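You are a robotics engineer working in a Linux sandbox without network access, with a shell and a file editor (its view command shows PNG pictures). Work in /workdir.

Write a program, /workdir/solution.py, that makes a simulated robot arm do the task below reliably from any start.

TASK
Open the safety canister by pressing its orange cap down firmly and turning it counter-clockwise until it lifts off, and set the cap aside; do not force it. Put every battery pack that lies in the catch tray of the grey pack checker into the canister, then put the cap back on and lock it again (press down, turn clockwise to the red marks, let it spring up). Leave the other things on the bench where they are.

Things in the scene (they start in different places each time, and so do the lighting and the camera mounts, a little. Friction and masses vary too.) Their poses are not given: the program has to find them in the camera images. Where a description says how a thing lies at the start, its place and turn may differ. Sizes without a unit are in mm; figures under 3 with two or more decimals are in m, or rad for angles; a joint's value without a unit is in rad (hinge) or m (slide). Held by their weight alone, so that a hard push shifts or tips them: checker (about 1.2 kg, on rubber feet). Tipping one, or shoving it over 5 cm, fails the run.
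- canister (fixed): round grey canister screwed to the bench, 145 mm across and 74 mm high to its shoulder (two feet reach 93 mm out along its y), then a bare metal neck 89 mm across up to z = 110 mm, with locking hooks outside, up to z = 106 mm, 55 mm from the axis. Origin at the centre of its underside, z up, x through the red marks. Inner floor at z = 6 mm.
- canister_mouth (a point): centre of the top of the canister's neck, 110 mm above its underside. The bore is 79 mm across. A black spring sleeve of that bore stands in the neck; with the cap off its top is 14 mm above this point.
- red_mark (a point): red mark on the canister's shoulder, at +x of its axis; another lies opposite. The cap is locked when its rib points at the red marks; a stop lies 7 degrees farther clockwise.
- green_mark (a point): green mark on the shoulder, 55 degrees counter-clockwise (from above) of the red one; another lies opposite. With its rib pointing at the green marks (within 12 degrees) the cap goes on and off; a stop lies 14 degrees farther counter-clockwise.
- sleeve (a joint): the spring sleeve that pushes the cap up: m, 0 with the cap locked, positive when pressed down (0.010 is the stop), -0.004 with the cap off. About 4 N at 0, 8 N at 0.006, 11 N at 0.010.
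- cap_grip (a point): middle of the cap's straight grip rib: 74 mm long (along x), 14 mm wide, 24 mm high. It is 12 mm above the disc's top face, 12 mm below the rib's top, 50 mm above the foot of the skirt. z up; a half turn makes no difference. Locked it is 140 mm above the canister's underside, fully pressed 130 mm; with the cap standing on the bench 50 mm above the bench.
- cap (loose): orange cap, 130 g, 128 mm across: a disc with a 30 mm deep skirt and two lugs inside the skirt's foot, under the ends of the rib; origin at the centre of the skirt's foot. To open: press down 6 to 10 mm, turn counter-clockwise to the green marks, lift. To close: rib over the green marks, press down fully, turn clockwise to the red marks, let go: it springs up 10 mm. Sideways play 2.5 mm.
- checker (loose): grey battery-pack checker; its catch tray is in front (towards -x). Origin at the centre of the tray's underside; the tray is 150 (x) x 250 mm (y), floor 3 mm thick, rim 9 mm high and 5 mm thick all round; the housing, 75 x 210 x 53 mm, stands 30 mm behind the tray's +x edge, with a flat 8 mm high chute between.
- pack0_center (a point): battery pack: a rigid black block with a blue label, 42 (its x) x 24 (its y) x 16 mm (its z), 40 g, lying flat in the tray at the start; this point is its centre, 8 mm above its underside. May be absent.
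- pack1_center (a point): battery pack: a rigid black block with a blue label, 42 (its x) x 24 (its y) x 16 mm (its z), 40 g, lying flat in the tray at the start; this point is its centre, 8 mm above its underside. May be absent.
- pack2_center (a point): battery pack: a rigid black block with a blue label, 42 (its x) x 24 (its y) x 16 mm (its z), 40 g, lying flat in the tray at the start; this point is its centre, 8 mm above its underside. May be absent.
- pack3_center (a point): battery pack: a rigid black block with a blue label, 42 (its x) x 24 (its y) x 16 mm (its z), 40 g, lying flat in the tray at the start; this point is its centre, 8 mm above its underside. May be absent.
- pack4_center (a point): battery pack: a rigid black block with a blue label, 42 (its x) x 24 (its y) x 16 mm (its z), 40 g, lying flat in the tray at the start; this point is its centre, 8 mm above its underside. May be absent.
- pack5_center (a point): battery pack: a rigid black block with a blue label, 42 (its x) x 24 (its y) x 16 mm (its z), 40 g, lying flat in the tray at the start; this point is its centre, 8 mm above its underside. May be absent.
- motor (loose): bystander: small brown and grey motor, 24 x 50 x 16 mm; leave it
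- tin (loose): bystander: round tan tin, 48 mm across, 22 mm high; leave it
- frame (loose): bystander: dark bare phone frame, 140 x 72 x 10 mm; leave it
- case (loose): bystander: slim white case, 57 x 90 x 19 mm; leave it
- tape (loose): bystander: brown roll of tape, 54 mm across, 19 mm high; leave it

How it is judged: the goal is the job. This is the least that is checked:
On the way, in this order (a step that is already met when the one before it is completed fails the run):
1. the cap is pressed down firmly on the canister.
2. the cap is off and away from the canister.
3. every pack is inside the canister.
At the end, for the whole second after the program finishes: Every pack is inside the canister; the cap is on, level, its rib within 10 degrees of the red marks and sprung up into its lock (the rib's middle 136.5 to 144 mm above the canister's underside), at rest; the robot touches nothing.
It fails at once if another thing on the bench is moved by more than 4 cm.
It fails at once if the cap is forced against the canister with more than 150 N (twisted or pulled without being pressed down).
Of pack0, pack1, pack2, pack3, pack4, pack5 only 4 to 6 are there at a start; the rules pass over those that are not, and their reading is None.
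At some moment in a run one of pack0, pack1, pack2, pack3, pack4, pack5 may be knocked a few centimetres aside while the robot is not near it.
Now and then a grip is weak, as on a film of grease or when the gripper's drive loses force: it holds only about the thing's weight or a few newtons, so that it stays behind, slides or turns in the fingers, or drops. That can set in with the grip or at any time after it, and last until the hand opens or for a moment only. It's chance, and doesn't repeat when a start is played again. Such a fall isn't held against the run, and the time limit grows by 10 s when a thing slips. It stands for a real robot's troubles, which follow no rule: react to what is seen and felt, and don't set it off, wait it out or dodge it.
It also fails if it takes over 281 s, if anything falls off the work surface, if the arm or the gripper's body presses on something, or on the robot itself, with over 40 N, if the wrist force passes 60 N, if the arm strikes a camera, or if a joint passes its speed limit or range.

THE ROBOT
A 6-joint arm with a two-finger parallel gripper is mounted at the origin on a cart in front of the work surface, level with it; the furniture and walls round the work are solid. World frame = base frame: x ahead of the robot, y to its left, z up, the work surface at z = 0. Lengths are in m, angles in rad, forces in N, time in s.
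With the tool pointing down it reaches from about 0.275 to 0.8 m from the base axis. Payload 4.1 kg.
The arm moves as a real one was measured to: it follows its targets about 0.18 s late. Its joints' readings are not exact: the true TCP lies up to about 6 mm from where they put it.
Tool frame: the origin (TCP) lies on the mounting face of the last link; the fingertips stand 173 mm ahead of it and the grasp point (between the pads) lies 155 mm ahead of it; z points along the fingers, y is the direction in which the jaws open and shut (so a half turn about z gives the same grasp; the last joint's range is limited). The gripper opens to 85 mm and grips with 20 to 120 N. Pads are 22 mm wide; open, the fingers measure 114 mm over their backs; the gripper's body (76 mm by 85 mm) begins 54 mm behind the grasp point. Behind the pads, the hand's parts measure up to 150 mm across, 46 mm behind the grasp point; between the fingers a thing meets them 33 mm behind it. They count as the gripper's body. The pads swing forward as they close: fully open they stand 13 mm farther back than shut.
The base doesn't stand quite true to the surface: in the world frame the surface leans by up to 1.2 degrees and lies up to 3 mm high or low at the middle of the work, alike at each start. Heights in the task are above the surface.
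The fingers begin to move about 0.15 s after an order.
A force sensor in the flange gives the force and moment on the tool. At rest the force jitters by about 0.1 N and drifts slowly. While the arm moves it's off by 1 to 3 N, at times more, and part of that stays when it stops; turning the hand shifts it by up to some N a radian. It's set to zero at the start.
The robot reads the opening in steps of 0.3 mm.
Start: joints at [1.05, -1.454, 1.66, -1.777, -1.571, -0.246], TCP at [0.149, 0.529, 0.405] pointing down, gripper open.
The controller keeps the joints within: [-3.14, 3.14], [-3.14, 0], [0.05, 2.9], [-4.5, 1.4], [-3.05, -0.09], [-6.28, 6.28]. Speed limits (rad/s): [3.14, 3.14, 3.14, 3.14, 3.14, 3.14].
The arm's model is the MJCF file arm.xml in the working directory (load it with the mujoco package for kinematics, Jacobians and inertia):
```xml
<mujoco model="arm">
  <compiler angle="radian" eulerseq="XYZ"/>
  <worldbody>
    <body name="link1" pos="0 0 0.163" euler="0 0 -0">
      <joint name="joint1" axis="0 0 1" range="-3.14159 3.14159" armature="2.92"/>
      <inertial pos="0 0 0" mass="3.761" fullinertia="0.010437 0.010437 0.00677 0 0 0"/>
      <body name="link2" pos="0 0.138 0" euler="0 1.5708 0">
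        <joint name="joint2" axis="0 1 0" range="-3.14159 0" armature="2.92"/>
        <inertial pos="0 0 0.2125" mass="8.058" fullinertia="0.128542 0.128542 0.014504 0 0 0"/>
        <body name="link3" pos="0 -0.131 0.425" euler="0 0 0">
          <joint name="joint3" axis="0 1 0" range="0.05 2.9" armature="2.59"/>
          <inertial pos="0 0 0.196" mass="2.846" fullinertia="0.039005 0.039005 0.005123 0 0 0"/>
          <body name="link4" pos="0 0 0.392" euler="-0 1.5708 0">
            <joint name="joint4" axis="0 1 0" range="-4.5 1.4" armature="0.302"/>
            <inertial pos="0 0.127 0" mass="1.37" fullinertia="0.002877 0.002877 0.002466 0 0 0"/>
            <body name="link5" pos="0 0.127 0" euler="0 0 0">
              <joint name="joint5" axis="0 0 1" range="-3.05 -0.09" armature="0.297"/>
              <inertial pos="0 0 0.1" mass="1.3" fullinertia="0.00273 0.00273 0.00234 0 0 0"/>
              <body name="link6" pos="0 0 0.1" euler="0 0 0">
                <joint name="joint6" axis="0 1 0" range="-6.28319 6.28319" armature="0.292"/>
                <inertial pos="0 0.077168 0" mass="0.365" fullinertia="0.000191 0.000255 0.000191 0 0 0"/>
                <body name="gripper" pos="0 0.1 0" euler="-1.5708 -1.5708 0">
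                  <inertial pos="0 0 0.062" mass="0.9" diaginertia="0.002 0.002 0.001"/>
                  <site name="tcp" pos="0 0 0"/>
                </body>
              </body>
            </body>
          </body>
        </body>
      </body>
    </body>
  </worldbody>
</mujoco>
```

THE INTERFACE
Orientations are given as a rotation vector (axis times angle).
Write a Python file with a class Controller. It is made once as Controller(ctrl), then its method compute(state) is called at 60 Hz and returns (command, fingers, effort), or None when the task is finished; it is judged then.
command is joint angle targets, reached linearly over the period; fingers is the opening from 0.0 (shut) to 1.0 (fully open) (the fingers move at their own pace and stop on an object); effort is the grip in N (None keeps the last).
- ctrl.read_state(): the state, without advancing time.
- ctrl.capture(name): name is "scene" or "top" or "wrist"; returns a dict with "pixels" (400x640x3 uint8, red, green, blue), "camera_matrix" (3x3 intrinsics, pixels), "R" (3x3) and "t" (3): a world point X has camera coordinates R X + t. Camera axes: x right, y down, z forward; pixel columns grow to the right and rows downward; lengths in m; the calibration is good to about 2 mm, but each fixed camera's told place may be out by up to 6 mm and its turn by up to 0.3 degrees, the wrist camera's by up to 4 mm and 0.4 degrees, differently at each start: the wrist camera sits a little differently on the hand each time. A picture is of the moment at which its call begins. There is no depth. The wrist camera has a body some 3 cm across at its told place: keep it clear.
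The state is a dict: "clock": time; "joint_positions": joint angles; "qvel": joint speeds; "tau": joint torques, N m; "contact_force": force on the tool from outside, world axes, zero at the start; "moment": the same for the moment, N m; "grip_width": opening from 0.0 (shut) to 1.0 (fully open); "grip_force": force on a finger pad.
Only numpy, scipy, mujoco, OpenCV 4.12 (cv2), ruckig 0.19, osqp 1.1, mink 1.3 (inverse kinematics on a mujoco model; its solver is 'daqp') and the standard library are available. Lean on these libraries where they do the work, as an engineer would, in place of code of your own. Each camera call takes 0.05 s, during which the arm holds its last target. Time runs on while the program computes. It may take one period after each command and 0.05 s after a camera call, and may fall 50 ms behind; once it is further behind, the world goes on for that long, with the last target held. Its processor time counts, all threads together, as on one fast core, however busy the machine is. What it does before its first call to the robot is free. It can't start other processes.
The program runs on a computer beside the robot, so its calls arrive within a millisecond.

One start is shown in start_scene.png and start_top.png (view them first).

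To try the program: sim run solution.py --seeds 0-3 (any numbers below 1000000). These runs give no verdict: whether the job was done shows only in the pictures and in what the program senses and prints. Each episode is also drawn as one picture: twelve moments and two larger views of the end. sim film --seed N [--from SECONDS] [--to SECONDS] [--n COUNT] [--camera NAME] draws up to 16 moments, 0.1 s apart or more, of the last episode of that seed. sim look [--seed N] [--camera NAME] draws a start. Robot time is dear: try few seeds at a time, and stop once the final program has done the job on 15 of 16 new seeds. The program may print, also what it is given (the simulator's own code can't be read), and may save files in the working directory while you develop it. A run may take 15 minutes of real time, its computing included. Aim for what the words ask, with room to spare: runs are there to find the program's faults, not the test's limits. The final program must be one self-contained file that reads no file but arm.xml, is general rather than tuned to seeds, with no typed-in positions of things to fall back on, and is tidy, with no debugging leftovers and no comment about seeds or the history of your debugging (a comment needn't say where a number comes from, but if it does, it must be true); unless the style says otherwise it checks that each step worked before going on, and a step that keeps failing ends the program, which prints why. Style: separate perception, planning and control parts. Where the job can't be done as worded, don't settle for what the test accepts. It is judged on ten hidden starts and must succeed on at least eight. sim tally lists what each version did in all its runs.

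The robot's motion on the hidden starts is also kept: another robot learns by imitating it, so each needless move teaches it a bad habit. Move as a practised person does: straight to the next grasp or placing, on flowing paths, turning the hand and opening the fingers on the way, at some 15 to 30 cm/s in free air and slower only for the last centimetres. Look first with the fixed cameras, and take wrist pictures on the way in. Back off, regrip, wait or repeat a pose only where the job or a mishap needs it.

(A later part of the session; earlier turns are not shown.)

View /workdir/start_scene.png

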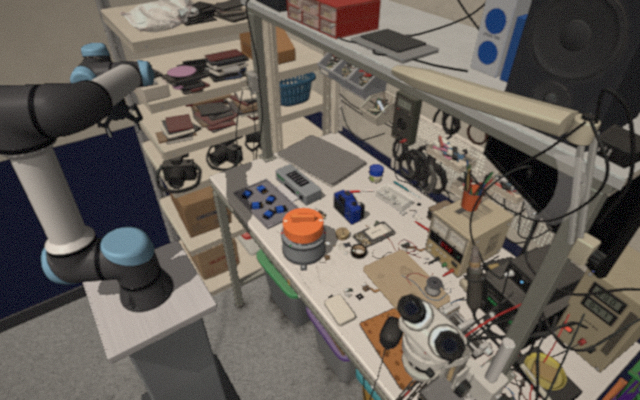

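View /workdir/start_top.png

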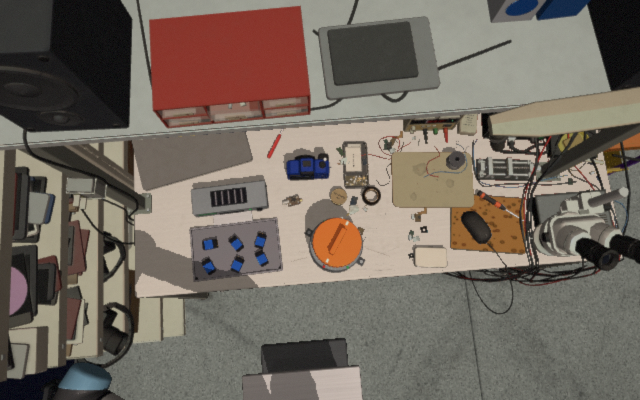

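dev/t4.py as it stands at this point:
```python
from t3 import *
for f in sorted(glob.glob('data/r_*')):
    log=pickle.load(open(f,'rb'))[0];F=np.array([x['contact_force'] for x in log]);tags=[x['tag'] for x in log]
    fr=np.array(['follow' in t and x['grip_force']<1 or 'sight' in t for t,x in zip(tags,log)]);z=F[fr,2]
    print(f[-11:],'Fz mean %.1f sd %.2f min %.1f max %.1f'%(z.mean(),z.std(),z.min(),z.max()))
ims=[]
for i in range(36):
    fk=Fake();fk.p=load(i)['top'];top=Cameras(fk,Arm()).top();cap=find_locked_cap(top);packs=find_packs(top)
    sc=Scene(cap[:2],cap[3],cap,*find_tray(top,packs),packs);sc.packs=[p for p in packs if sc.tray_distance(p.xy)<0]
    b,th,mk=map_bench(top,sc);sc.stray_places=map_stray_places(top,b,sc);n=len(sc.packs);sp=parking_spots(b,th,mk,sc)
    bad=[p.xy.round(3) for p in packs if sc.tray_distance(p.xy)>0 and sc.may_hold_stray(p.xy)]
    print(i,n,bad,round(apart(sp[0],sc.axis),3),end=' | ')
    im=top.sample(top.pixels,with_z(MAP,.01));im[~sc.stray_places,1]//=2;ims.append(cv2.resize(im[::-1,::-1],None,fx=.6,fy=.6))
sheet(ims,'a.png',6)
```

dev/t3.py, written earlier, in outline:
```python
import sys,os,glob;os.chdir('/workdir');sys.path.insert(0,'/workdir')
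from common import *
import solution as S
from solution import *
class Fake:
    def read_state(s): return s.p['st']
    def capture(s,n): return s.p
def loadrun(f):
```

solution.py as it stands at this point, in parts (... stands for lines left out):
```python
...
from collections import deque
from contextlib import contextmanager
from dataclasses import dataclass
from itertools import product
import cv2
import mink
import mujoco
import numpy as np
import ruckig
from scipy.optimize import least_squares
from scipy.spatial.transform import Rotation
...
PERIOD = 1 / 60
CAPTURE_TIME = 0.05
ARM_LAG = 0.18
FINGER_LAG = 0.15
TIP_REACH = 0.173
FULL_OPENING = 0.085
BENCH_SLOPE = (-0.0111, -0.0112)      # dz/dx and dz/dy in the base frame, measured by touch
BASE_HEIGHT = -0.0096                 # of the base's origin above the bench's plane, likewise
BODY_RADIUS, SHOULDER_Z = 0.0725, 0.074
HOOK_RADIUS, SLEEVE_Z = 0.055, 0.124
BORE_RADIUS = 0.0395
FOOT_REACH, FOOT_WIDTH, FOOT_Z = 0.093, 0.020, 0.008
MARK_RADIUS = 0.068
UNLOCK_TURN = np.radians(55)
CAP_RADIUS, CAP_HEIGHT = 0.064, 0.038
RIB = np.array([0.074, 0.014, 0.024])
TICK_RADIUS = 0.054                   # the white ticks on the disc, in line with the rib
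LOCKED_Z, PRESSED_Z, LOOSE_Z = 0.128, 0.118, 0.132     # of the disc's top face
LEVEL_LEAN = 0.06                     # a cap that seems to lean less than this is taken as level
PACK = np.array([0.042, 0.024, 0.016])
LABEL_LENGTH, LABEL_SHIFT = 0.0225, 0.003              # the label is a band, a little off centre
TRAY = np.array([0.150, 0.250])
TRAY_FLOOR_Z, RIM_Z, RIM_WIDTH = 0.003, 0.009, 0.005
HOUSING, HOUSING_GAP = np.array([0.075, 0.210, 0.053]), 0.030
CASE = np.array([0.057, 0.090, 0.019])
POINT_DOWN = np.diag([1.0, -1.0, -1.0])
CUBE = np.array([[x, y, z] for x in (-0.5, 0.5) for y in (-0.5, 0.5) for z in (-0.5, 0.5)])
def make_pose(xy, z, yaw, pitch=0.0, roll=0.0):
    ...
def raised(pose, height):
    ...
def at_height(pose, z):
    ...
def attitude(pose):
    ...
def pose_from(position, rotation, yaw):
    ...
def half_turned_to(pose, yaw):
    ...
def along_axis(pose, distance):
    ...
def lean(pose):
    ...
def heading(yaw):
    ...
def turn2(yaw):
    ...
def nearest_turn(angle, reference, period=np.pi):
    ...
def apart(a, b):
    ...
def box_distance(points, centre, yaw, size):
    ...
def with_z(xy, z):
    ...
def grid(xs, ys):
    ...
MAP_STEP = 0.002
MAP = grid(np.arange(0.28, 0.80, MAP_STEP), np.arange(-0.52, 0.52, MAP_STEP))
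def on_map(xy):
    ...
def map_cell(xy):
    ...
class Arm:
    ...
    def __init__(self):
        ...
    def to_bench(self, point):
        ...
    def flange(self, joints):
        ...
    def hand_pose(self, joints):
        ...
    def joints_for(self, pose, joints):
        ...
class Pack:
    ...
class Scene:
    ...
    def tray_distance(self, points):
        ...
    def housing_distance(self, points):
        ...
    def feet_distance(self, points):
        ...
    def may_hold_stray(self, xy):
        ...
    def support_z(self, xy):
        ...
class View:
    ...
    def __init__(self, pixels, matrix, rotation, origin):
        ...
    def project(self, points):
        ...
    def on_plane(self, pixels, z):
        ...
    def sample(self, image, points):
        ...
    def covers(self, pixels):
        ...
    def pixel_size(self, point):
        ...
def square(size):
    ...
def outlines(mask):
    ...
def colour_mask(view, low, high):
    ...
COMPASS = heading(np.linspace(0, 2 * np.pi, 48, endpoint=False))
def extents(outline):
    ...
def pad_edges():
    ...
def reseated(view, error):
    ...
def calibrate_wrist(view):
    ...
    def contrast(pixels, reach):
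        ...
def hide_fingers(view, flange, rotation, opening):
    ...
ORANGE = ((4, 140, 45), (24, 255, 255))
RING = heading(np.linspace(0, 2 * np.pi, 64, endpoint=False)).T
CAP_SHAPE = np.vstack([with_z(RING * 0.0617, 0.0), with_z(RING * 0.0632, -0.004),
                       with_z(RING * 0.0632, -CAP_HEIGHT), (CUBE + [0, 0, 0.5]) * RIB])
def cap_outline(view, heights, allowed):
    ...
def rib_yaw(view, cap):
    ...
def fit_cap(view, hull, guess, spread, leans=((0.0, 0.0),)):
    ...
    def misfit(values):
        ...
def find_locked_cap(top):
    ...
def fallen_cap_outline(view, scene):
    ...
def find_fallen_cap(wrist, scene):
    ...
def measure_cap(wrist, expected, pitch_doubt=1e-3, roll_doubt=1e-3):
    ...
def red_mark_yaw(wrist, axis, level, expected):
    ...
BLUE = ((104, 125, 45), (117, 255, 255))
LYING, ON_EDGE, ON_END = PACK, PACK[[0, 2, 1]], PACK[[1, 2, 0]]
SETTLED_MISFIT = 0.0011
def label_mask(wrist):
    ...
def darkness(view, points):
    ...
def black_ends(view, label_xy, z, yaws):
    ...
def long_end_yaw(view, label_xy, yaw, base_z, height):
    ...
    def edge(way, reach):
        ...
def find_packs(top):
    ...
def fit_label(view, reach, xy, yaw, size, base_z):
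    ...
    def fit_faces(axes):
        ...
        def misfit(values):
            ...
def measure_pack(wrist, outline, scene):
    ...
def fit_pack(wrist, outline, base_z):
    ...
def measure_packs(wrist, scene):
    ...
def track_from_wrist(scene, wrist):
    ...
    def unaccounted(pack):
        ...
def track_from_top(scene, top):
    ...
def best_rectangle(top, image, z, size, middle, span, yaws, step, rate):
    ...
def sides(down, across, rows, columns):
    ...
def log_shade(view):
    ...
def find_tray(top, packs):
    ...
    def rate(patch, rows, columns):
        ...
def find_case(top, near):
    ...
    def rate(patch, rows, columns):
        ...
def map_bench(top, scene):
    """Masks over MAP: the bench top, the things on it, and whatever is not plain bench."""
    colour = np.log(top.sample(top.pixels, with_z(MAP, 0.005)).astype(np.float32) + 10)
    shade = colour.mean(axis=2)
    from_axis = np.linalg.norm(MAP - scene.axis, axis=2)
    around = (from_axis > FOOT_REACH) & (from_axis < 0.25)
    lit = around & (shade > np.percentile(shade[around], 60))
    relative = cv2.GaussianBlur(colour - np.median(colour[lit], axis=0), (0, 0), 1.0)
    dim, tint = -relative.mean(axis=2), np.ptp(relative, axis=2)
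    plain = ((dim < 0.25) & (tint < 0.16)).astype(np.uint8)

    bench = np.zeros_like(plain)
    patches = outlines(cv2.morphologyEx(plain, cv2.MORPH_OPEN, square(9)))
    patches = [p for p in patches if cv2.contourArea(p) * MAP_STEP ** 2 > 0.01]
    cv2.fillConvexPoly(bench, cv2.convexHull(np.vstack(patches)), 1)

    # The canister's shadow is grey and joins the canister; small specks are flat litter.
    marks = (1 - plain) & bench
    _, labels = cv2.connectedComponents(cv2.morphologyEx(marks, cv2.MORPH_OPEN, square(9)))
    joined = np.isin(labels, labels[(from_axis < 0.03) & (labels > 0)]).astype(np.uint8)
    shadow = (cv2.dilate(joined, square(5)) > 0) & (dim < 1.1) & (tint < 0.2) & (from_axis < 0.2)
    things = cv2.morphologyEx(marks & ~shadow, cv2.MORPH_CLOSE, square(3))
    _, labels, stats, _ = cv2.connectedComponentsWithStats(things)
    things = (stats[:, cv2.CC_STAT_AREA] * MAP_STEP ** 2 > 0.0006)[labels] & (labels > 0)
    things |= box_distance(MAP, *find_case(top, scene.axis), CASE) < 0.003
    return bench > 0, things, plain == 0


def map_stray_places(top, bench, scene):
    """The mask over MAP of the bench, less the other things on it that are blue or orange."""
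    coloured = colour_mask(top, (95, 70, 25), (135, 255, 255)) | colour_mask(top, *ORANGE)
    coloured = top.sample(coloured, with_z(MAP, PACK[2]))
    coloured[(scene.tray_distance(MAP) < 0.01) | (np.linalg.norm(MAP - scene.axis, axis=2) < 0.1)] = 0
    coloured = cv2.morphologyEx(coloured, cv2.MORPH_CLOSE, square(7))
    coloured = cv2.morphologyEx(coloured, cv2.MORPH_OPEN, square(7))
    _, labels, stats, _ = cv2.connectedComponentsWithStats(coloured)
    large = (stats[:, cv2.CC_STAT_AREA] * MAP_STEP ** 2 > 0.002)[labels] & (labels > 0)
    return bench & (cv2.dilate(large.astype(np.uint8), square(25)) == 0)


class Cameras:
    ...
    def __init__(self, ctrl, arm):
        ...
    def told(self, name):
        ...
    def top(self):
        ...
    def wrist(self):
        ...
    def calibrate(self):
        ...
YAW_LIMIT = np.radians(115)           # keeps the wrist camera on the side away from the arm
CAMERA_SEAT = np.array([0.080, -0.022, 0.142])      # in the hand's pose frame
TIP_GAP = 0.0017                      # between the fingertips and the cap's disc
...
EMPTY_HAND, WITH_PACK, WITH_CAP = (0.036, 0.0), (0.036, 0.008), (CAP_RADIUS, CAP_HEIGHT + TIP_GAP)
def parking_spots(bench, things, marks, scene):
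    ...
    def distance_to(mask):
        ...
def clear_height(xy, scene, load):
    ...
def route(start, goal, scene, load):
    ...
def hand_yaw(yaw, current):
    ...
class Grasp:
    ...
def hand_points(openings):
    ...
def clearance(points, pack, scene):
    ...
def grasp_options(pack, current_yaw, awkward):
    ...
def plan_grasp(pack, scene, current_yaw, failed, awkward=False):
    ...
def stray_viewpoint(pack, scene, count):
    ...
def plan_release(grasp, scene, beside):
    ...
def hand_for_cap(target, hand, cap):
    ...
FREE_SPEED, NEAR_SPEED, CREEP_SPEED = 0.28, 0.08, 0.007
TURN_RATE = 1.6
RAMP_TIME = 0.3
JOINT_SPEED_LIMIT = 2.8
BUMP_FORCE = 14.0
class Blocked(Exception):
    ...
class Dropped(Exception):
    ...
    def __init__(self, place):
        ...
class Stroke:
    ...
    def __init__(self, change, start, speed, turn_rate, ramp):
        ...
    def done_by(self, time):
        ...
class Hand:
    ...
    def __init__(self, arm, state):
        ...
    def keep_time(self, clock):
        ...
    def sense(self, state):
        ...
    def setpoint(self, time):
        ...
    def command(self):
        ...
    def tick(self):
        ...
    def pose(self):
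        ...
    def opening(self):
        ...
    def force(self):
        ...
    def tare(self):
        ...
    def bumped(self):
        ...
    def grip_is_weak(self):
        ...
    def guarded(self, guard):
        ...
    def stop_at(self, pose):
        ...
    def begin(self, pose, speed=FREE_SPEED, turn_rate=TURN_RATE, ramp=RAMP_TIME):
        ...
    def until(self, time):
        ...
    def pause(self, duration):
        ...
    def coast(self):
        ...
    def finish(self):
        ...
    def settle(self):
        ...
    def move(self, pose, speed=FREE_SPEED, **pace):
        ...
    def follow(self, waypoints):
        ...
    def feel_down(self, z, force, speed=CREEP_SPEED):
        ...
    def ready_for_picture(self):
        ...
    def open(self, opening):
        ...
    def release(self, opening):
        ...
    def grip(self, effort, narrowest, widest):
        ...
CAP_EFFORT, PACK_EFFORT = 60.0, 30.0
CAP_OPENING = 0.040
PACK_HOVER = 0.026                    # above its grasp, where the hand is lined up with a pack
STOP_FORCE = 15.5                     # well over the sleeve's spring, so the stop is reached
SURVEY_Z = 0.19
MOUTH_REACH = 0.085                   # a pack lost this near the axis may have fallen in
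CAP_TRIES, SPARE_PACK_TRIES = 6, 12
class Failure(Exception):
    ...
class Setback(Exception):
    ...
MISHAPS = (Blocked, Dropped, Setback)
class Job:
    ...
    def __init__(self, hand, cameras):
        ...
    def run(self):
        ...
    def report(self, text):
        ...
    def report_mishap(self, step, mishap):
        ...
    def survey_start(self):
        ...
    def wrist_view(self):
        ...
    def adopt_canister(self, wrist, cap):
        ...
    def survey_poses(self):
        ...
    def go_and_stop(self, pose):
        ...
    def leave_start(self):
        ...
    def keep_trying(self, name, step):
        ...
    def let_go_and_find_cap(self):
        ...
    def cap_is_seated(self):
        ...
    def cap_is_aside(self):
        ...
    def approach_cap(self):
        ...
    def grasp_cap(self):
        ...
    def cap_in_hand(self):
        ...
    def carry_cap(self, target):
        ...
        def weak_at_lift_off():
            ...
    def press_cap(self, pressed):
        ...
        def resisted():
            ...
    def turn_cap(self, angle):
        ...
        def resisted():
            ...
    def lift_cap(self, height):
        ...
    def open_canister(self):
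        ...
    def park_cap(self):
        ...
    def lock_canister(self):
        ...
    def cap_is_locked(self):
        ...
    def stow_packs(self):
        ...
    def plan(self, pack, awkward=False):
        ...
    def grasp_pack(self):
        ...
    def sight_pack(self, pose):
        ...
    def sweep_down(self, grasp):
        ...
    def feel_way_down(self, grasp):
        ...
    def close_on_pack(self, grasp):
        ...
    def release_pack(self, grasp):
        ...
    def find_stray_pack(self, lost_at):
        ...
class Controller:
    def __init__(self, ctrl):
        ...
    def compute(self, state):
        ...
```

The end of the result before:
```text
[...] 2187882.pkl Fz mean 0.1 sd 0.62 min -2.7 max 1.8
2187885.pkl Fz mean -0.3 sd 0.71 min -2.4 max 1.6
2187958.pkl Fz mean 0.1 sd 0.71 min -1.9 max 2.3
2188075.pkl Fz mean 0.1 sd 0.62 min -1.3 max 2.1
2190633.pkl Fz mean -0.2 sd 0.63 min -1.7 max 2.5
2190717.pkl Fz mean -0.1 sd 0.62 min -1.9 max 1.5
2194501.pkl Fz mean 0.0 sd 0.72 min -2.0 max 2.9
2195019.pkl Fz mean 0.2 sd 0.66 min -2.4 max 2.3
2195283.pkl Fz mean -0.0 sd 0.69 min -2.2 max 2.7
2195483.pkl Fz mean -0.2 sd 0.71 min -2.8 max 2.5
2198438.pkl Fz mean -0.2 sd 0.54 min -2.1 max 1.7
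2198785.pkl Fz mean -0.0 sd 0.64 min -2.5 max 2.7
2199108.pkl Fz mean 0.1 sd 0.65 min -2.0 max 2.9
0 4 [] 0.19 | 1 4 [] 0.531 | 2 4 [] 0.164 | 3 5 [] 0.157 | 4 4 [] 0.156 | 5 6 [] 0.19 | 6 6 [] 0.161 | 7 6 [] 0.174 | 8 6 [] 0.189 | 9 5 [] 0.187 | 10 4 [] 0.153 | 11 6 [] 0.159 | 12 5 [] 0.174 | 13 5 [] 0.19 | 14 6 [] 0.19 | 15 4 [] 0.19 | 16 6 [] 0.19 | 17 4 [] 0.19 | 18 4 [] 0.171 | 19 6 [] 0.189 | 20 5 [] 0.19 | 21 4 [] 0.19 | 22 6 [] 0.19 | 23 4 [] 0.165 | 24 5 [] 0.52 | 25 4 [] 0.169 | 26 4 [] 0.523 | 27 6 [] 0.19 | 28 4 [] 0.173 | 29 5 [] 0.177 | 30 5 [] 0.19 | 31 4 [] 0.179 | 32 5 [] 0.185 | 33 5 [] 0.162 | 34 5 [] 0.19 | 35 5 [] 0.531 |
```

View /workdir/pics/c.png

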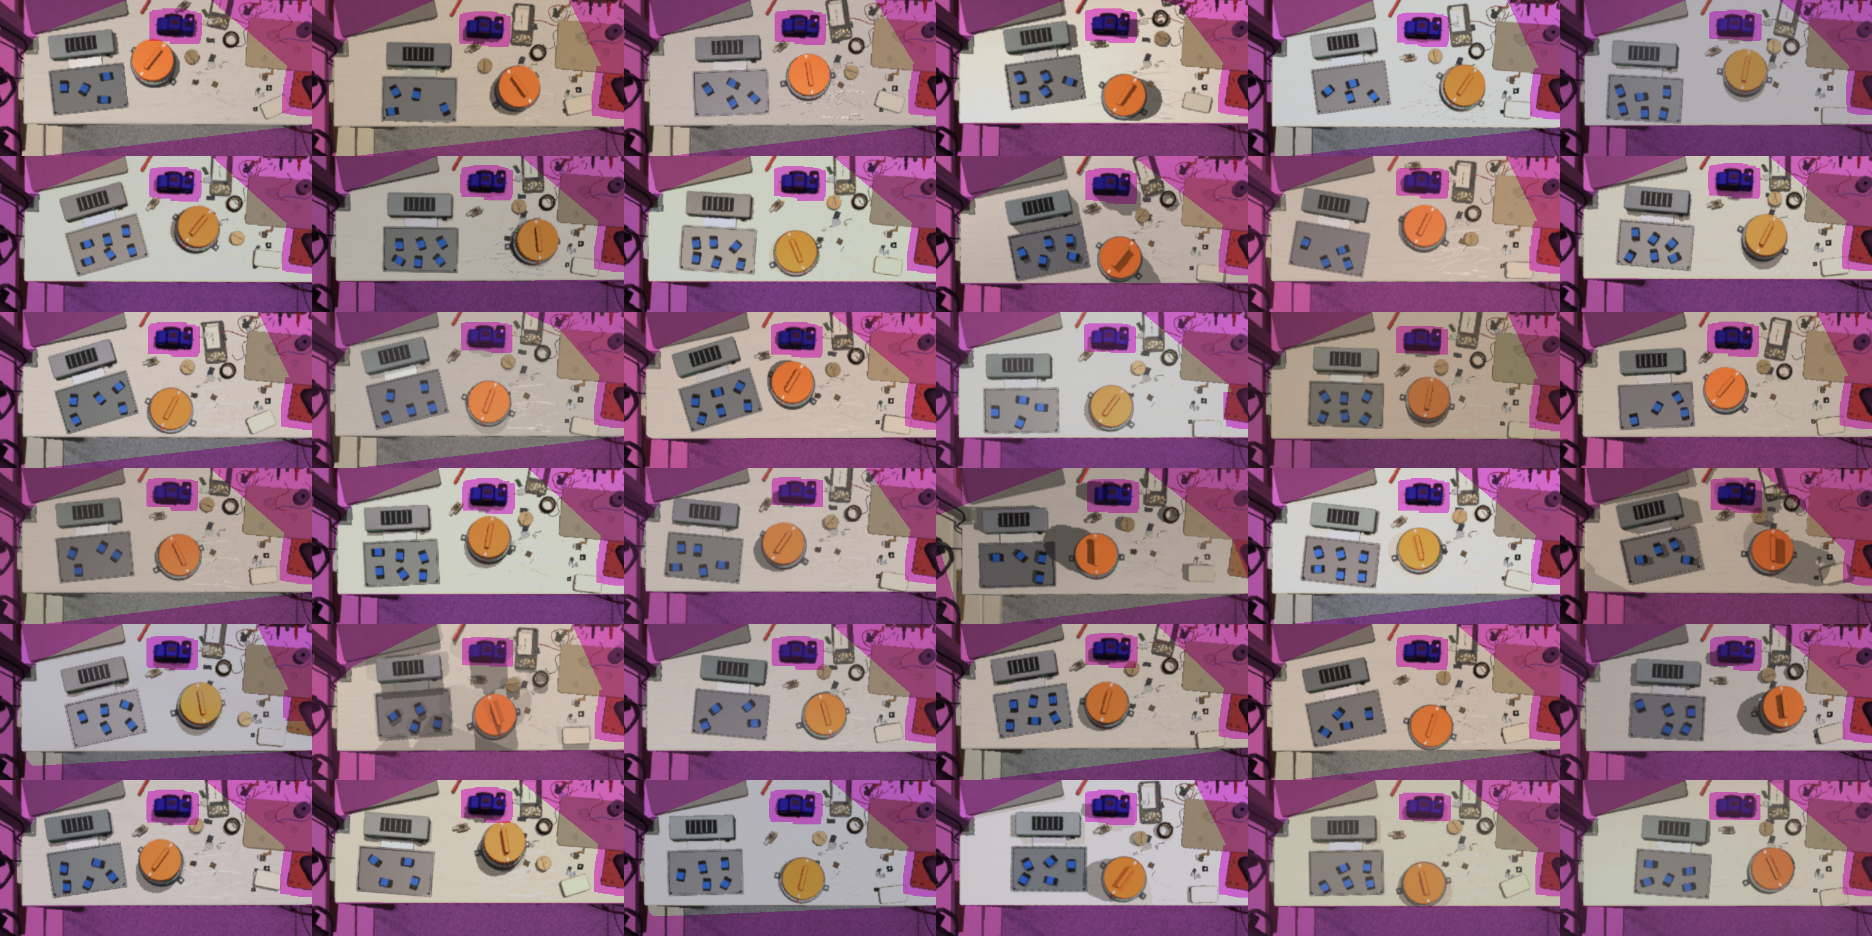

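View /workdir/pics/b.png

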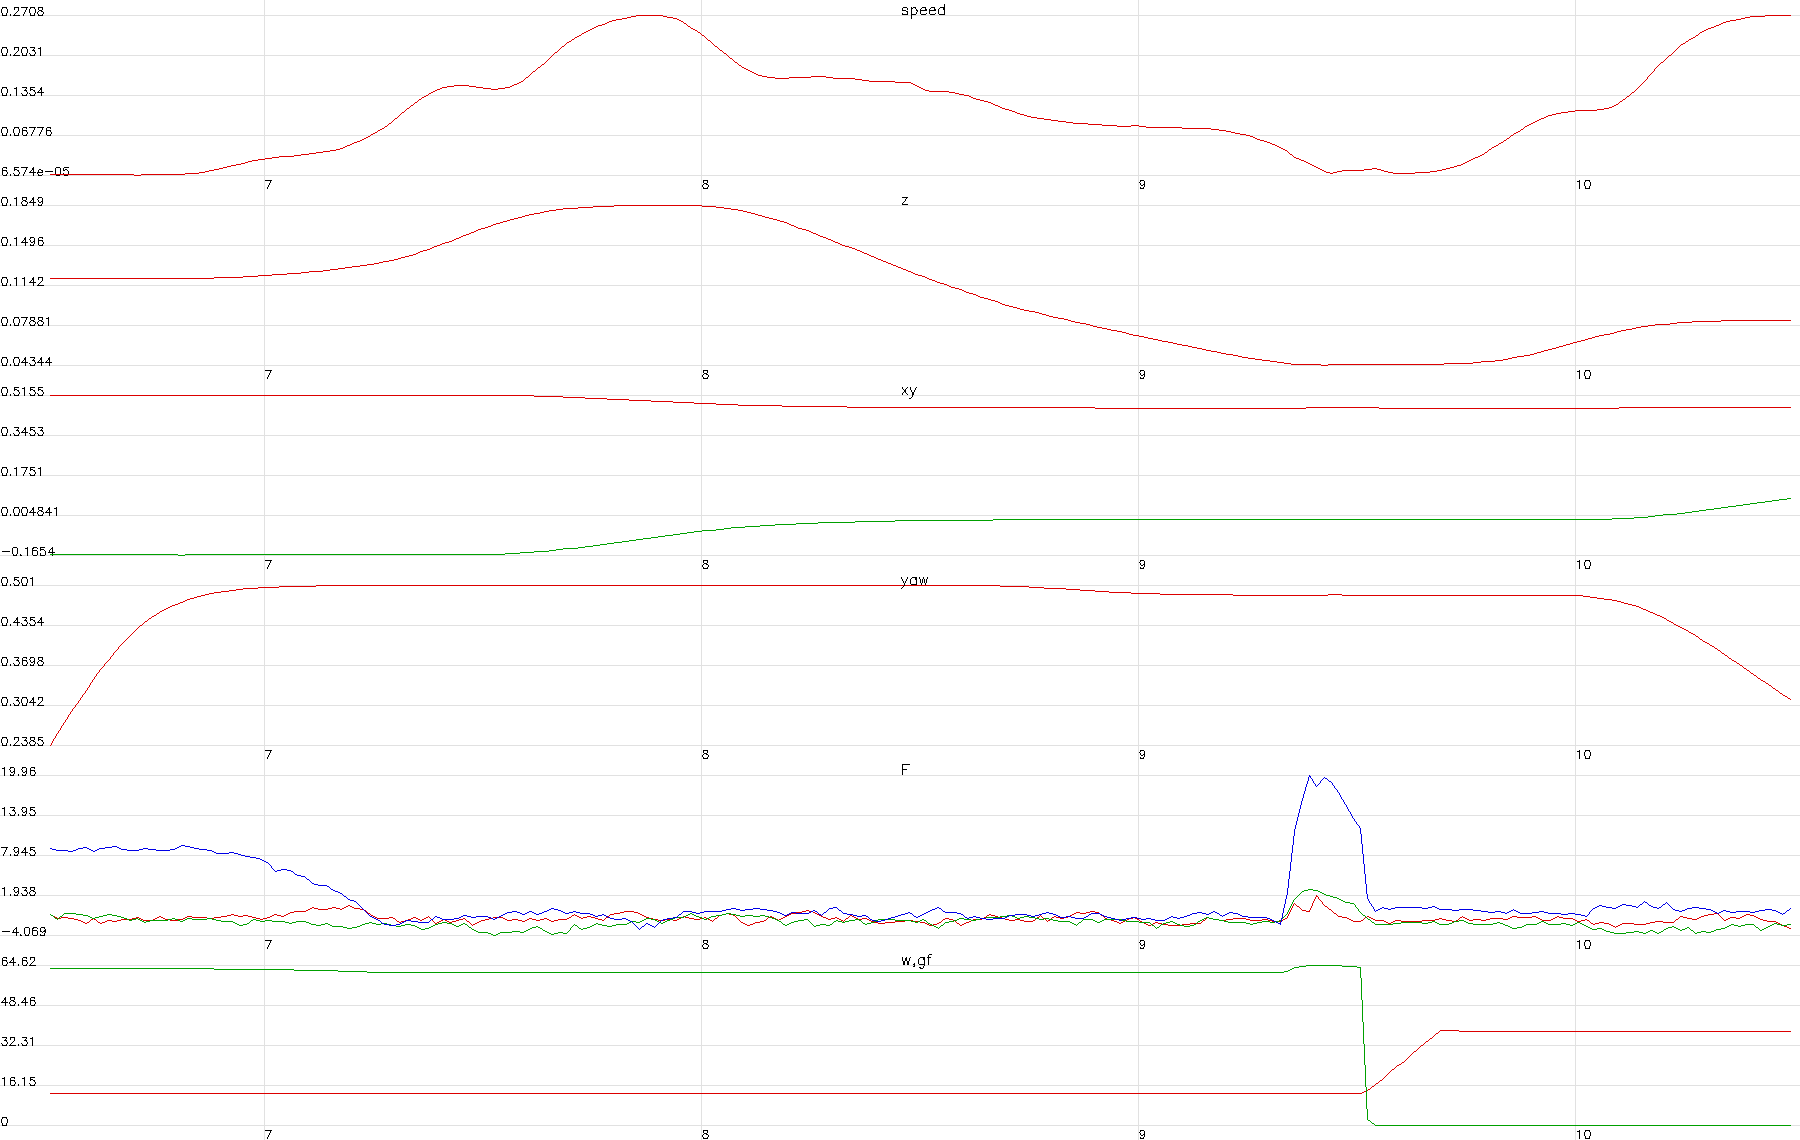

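```bash
cd /workdir; python - <<'E'
s=open('solution.py').read()
i=s.index("    bench = np.zeros_like(plain)");j=s.index("    # The canister's shadow")
s=s[:i]+'''    wide = cv2.morphologyEx(plain, cv2.MORPH_OPEN, square(9))
    front = int(np.percentile(wide.argmax(axis=0)[wide.any(axis=0)], 35))
    bench = np.zeros_like(plain)
    bench[front:] = 1

'''+s[j:]
s=s.replace("Masks over MAP: the bench top, the things on it,","Masks over MAP: all behind the bench's front edge, the things there,")
s=s.replace('''    return bench & (cv2.dilate(large''','''    near = (scene.tray_distance(MAP) < 0.09) | (np.linalg.norm(MAP - scene.axis, axis=2) < 0.3)
    return bench & near & (cv2.dilate(large''').replace("The mask over MAP of the bench, less the other things on it that are blue or orange.","The mask over MAP of the bench round the work, less other blue or orange things.")
s=s.replace("    front = int","    front = int")
open('solution.py','w').write(s)
E
cd dev; python t4.py | tail -1;  cp ../pics/a.png ../pics/c.png; cat > t5.py <<'E'
from t3 import *
ims=[]
for f in sorted(glob.glob('data/r_*')):
    log,pics,info,fk,cam,sc=loadrun(f)
    for p in pics[2:]:
        if p['name']=='wrist' and p['st']['grip_width']<.17 and p['st']['grip_force']>5:
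            fk.p=p;w,h=cam.wrist();u=along_axis(h,-TIP_GAP);c=measure_cap(w,u,pitch_doubt=.1)
            d=None if c is None else np.r_[(c[:3]-u[:3])@attitude(h),c[3:]-u[3:]]*1e3
            print(f[-11:],round(p['st']['clock']),None if c is None else d.round(1))
            if c is None or np.abs(d[:3]).max()>1.5 or abs(d[4])>25:
                im=w.pixels.copy();o=cap_outline(w,[u[2]],lambda xy:True)
                if o: cv2.polylines(im,[o[0].astype('i4')],True,(0,0,255))
                ims.append(im)
if ims: sheet(ims[:9],'a.png')
E
python t5.py
```

View /workdir/pics/a.png

View /workdir/pics/c.png

```text
0 4 [] 0.189 | 1 4 [] 0.53 | 2 4 [] 0.161 | 3 5 [] 0.157 | 4 4 [] 0.157 | 5 6 [] 0.19 | 6 6 [] 0.161 | 7 6 [] 0.174 | 8 6 [] 0.189 | 9 5 [] 0.187 | 10 4 [] 0.152 | 11 6 [] 0.159 | 12 5 [] 0.174 | 13 5 [] 0.19 | 14 6 [] 0.19 | 15 4 [] 0.19 | 16 6 [] 0.19 | 17 4 [] 0.19 | 18 4 [] 0.171 | 19 6 [] 0.189 | 20 5 [] 0.19 | 21 4 [] 0.191 | 22 6 [] 0.19 | 23 4 [] 0.165 | 24 5 [] 0.514 | 25 4 [] 0.169 | 26 4 [] 0.515 | 27 6 [] 0.191 | 28 4 [] 0.173 | 29 5 [] 0.177 | 30 5 [] 0.19 | 31 4 [] 0.179 | 32 5 [] 0.185 | 33 5 [] 0.162 | 34 5 [] 0.19 | 35 5 [] 0.531 | 2186116.pkl 10 [ 0.1 -0.2 -0.5  5.8 11.9  0.1]
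2186116.pkl 38 [ 0.4  0.1 -0.4 -0.8 -2.8 -0. ]
2187882.pkl 8 [ 0.4  0.1 -0.4  1.8  1.1  0.1]
2187882.pkl 41 [ 0.4 -0.1 -0.1  1.7 -0.5  0. ]
2187885.pkl 8 [-0.1  0.2 -1.  -0.7 -3.1  0. ]
2187885.pkl 41 [-0.1  0.1 -0.9 -0.7 -6.8  0.1]
2187958.pkl 9 [ -0.5  -0.   -0.9   3.2 -15.2  -0.1]
2187958.pkl 46 [ 0.8 -0.1  0.4  0.6  1.7  0. ]
2188075.pkl 9 [ 0.7 -0.  -0.9  2.7  5.5  0. ]
2188075.pkl 50 [ 0.6 -0.1 -0.8  2.9 10.6  0.1]
2194501.pkl 12 [ 0.1 -0.2 -0.6  1.8  7.5  0.1]
2195019.pkl 12 [ 0.1  0.  -0.5 -1.3 -7.1  0.2]
2195019.pkl 74 [ 0.2  0.1 -0.3 -0.2 -0.1  0. ]
2195283.pkl 11 [-0.5 -0.1 -0.5 -2.1 -5.5  0.2]
2195483.pkl 12 [ 1.200e+00 -1.000e-01  8.000e-01  1.770e+01  1.207e+02  2.300e+00]
2195483.pkl 79 [ 0.7 -0.2  0.2  8.4 41.8  0.4]
2198438.pkl 8 [ 0.6  0.   0.3 16.3 98.6  1.7]
2198785.pkl 8 [ 0.3 -0.1 -0.7  3.5  8.3  0.1]
2198785.pkl 70 [ 0.7 -0.2 -0.6  4.2  8.1  0. ]
2199108.pkl 11 [-0.2 -0.1 -0.6  1.9  4.5  0. ]
2199108.pkl 68 [ 0.7 -0.   0.1 -1.2  3.4 -0. ]
```

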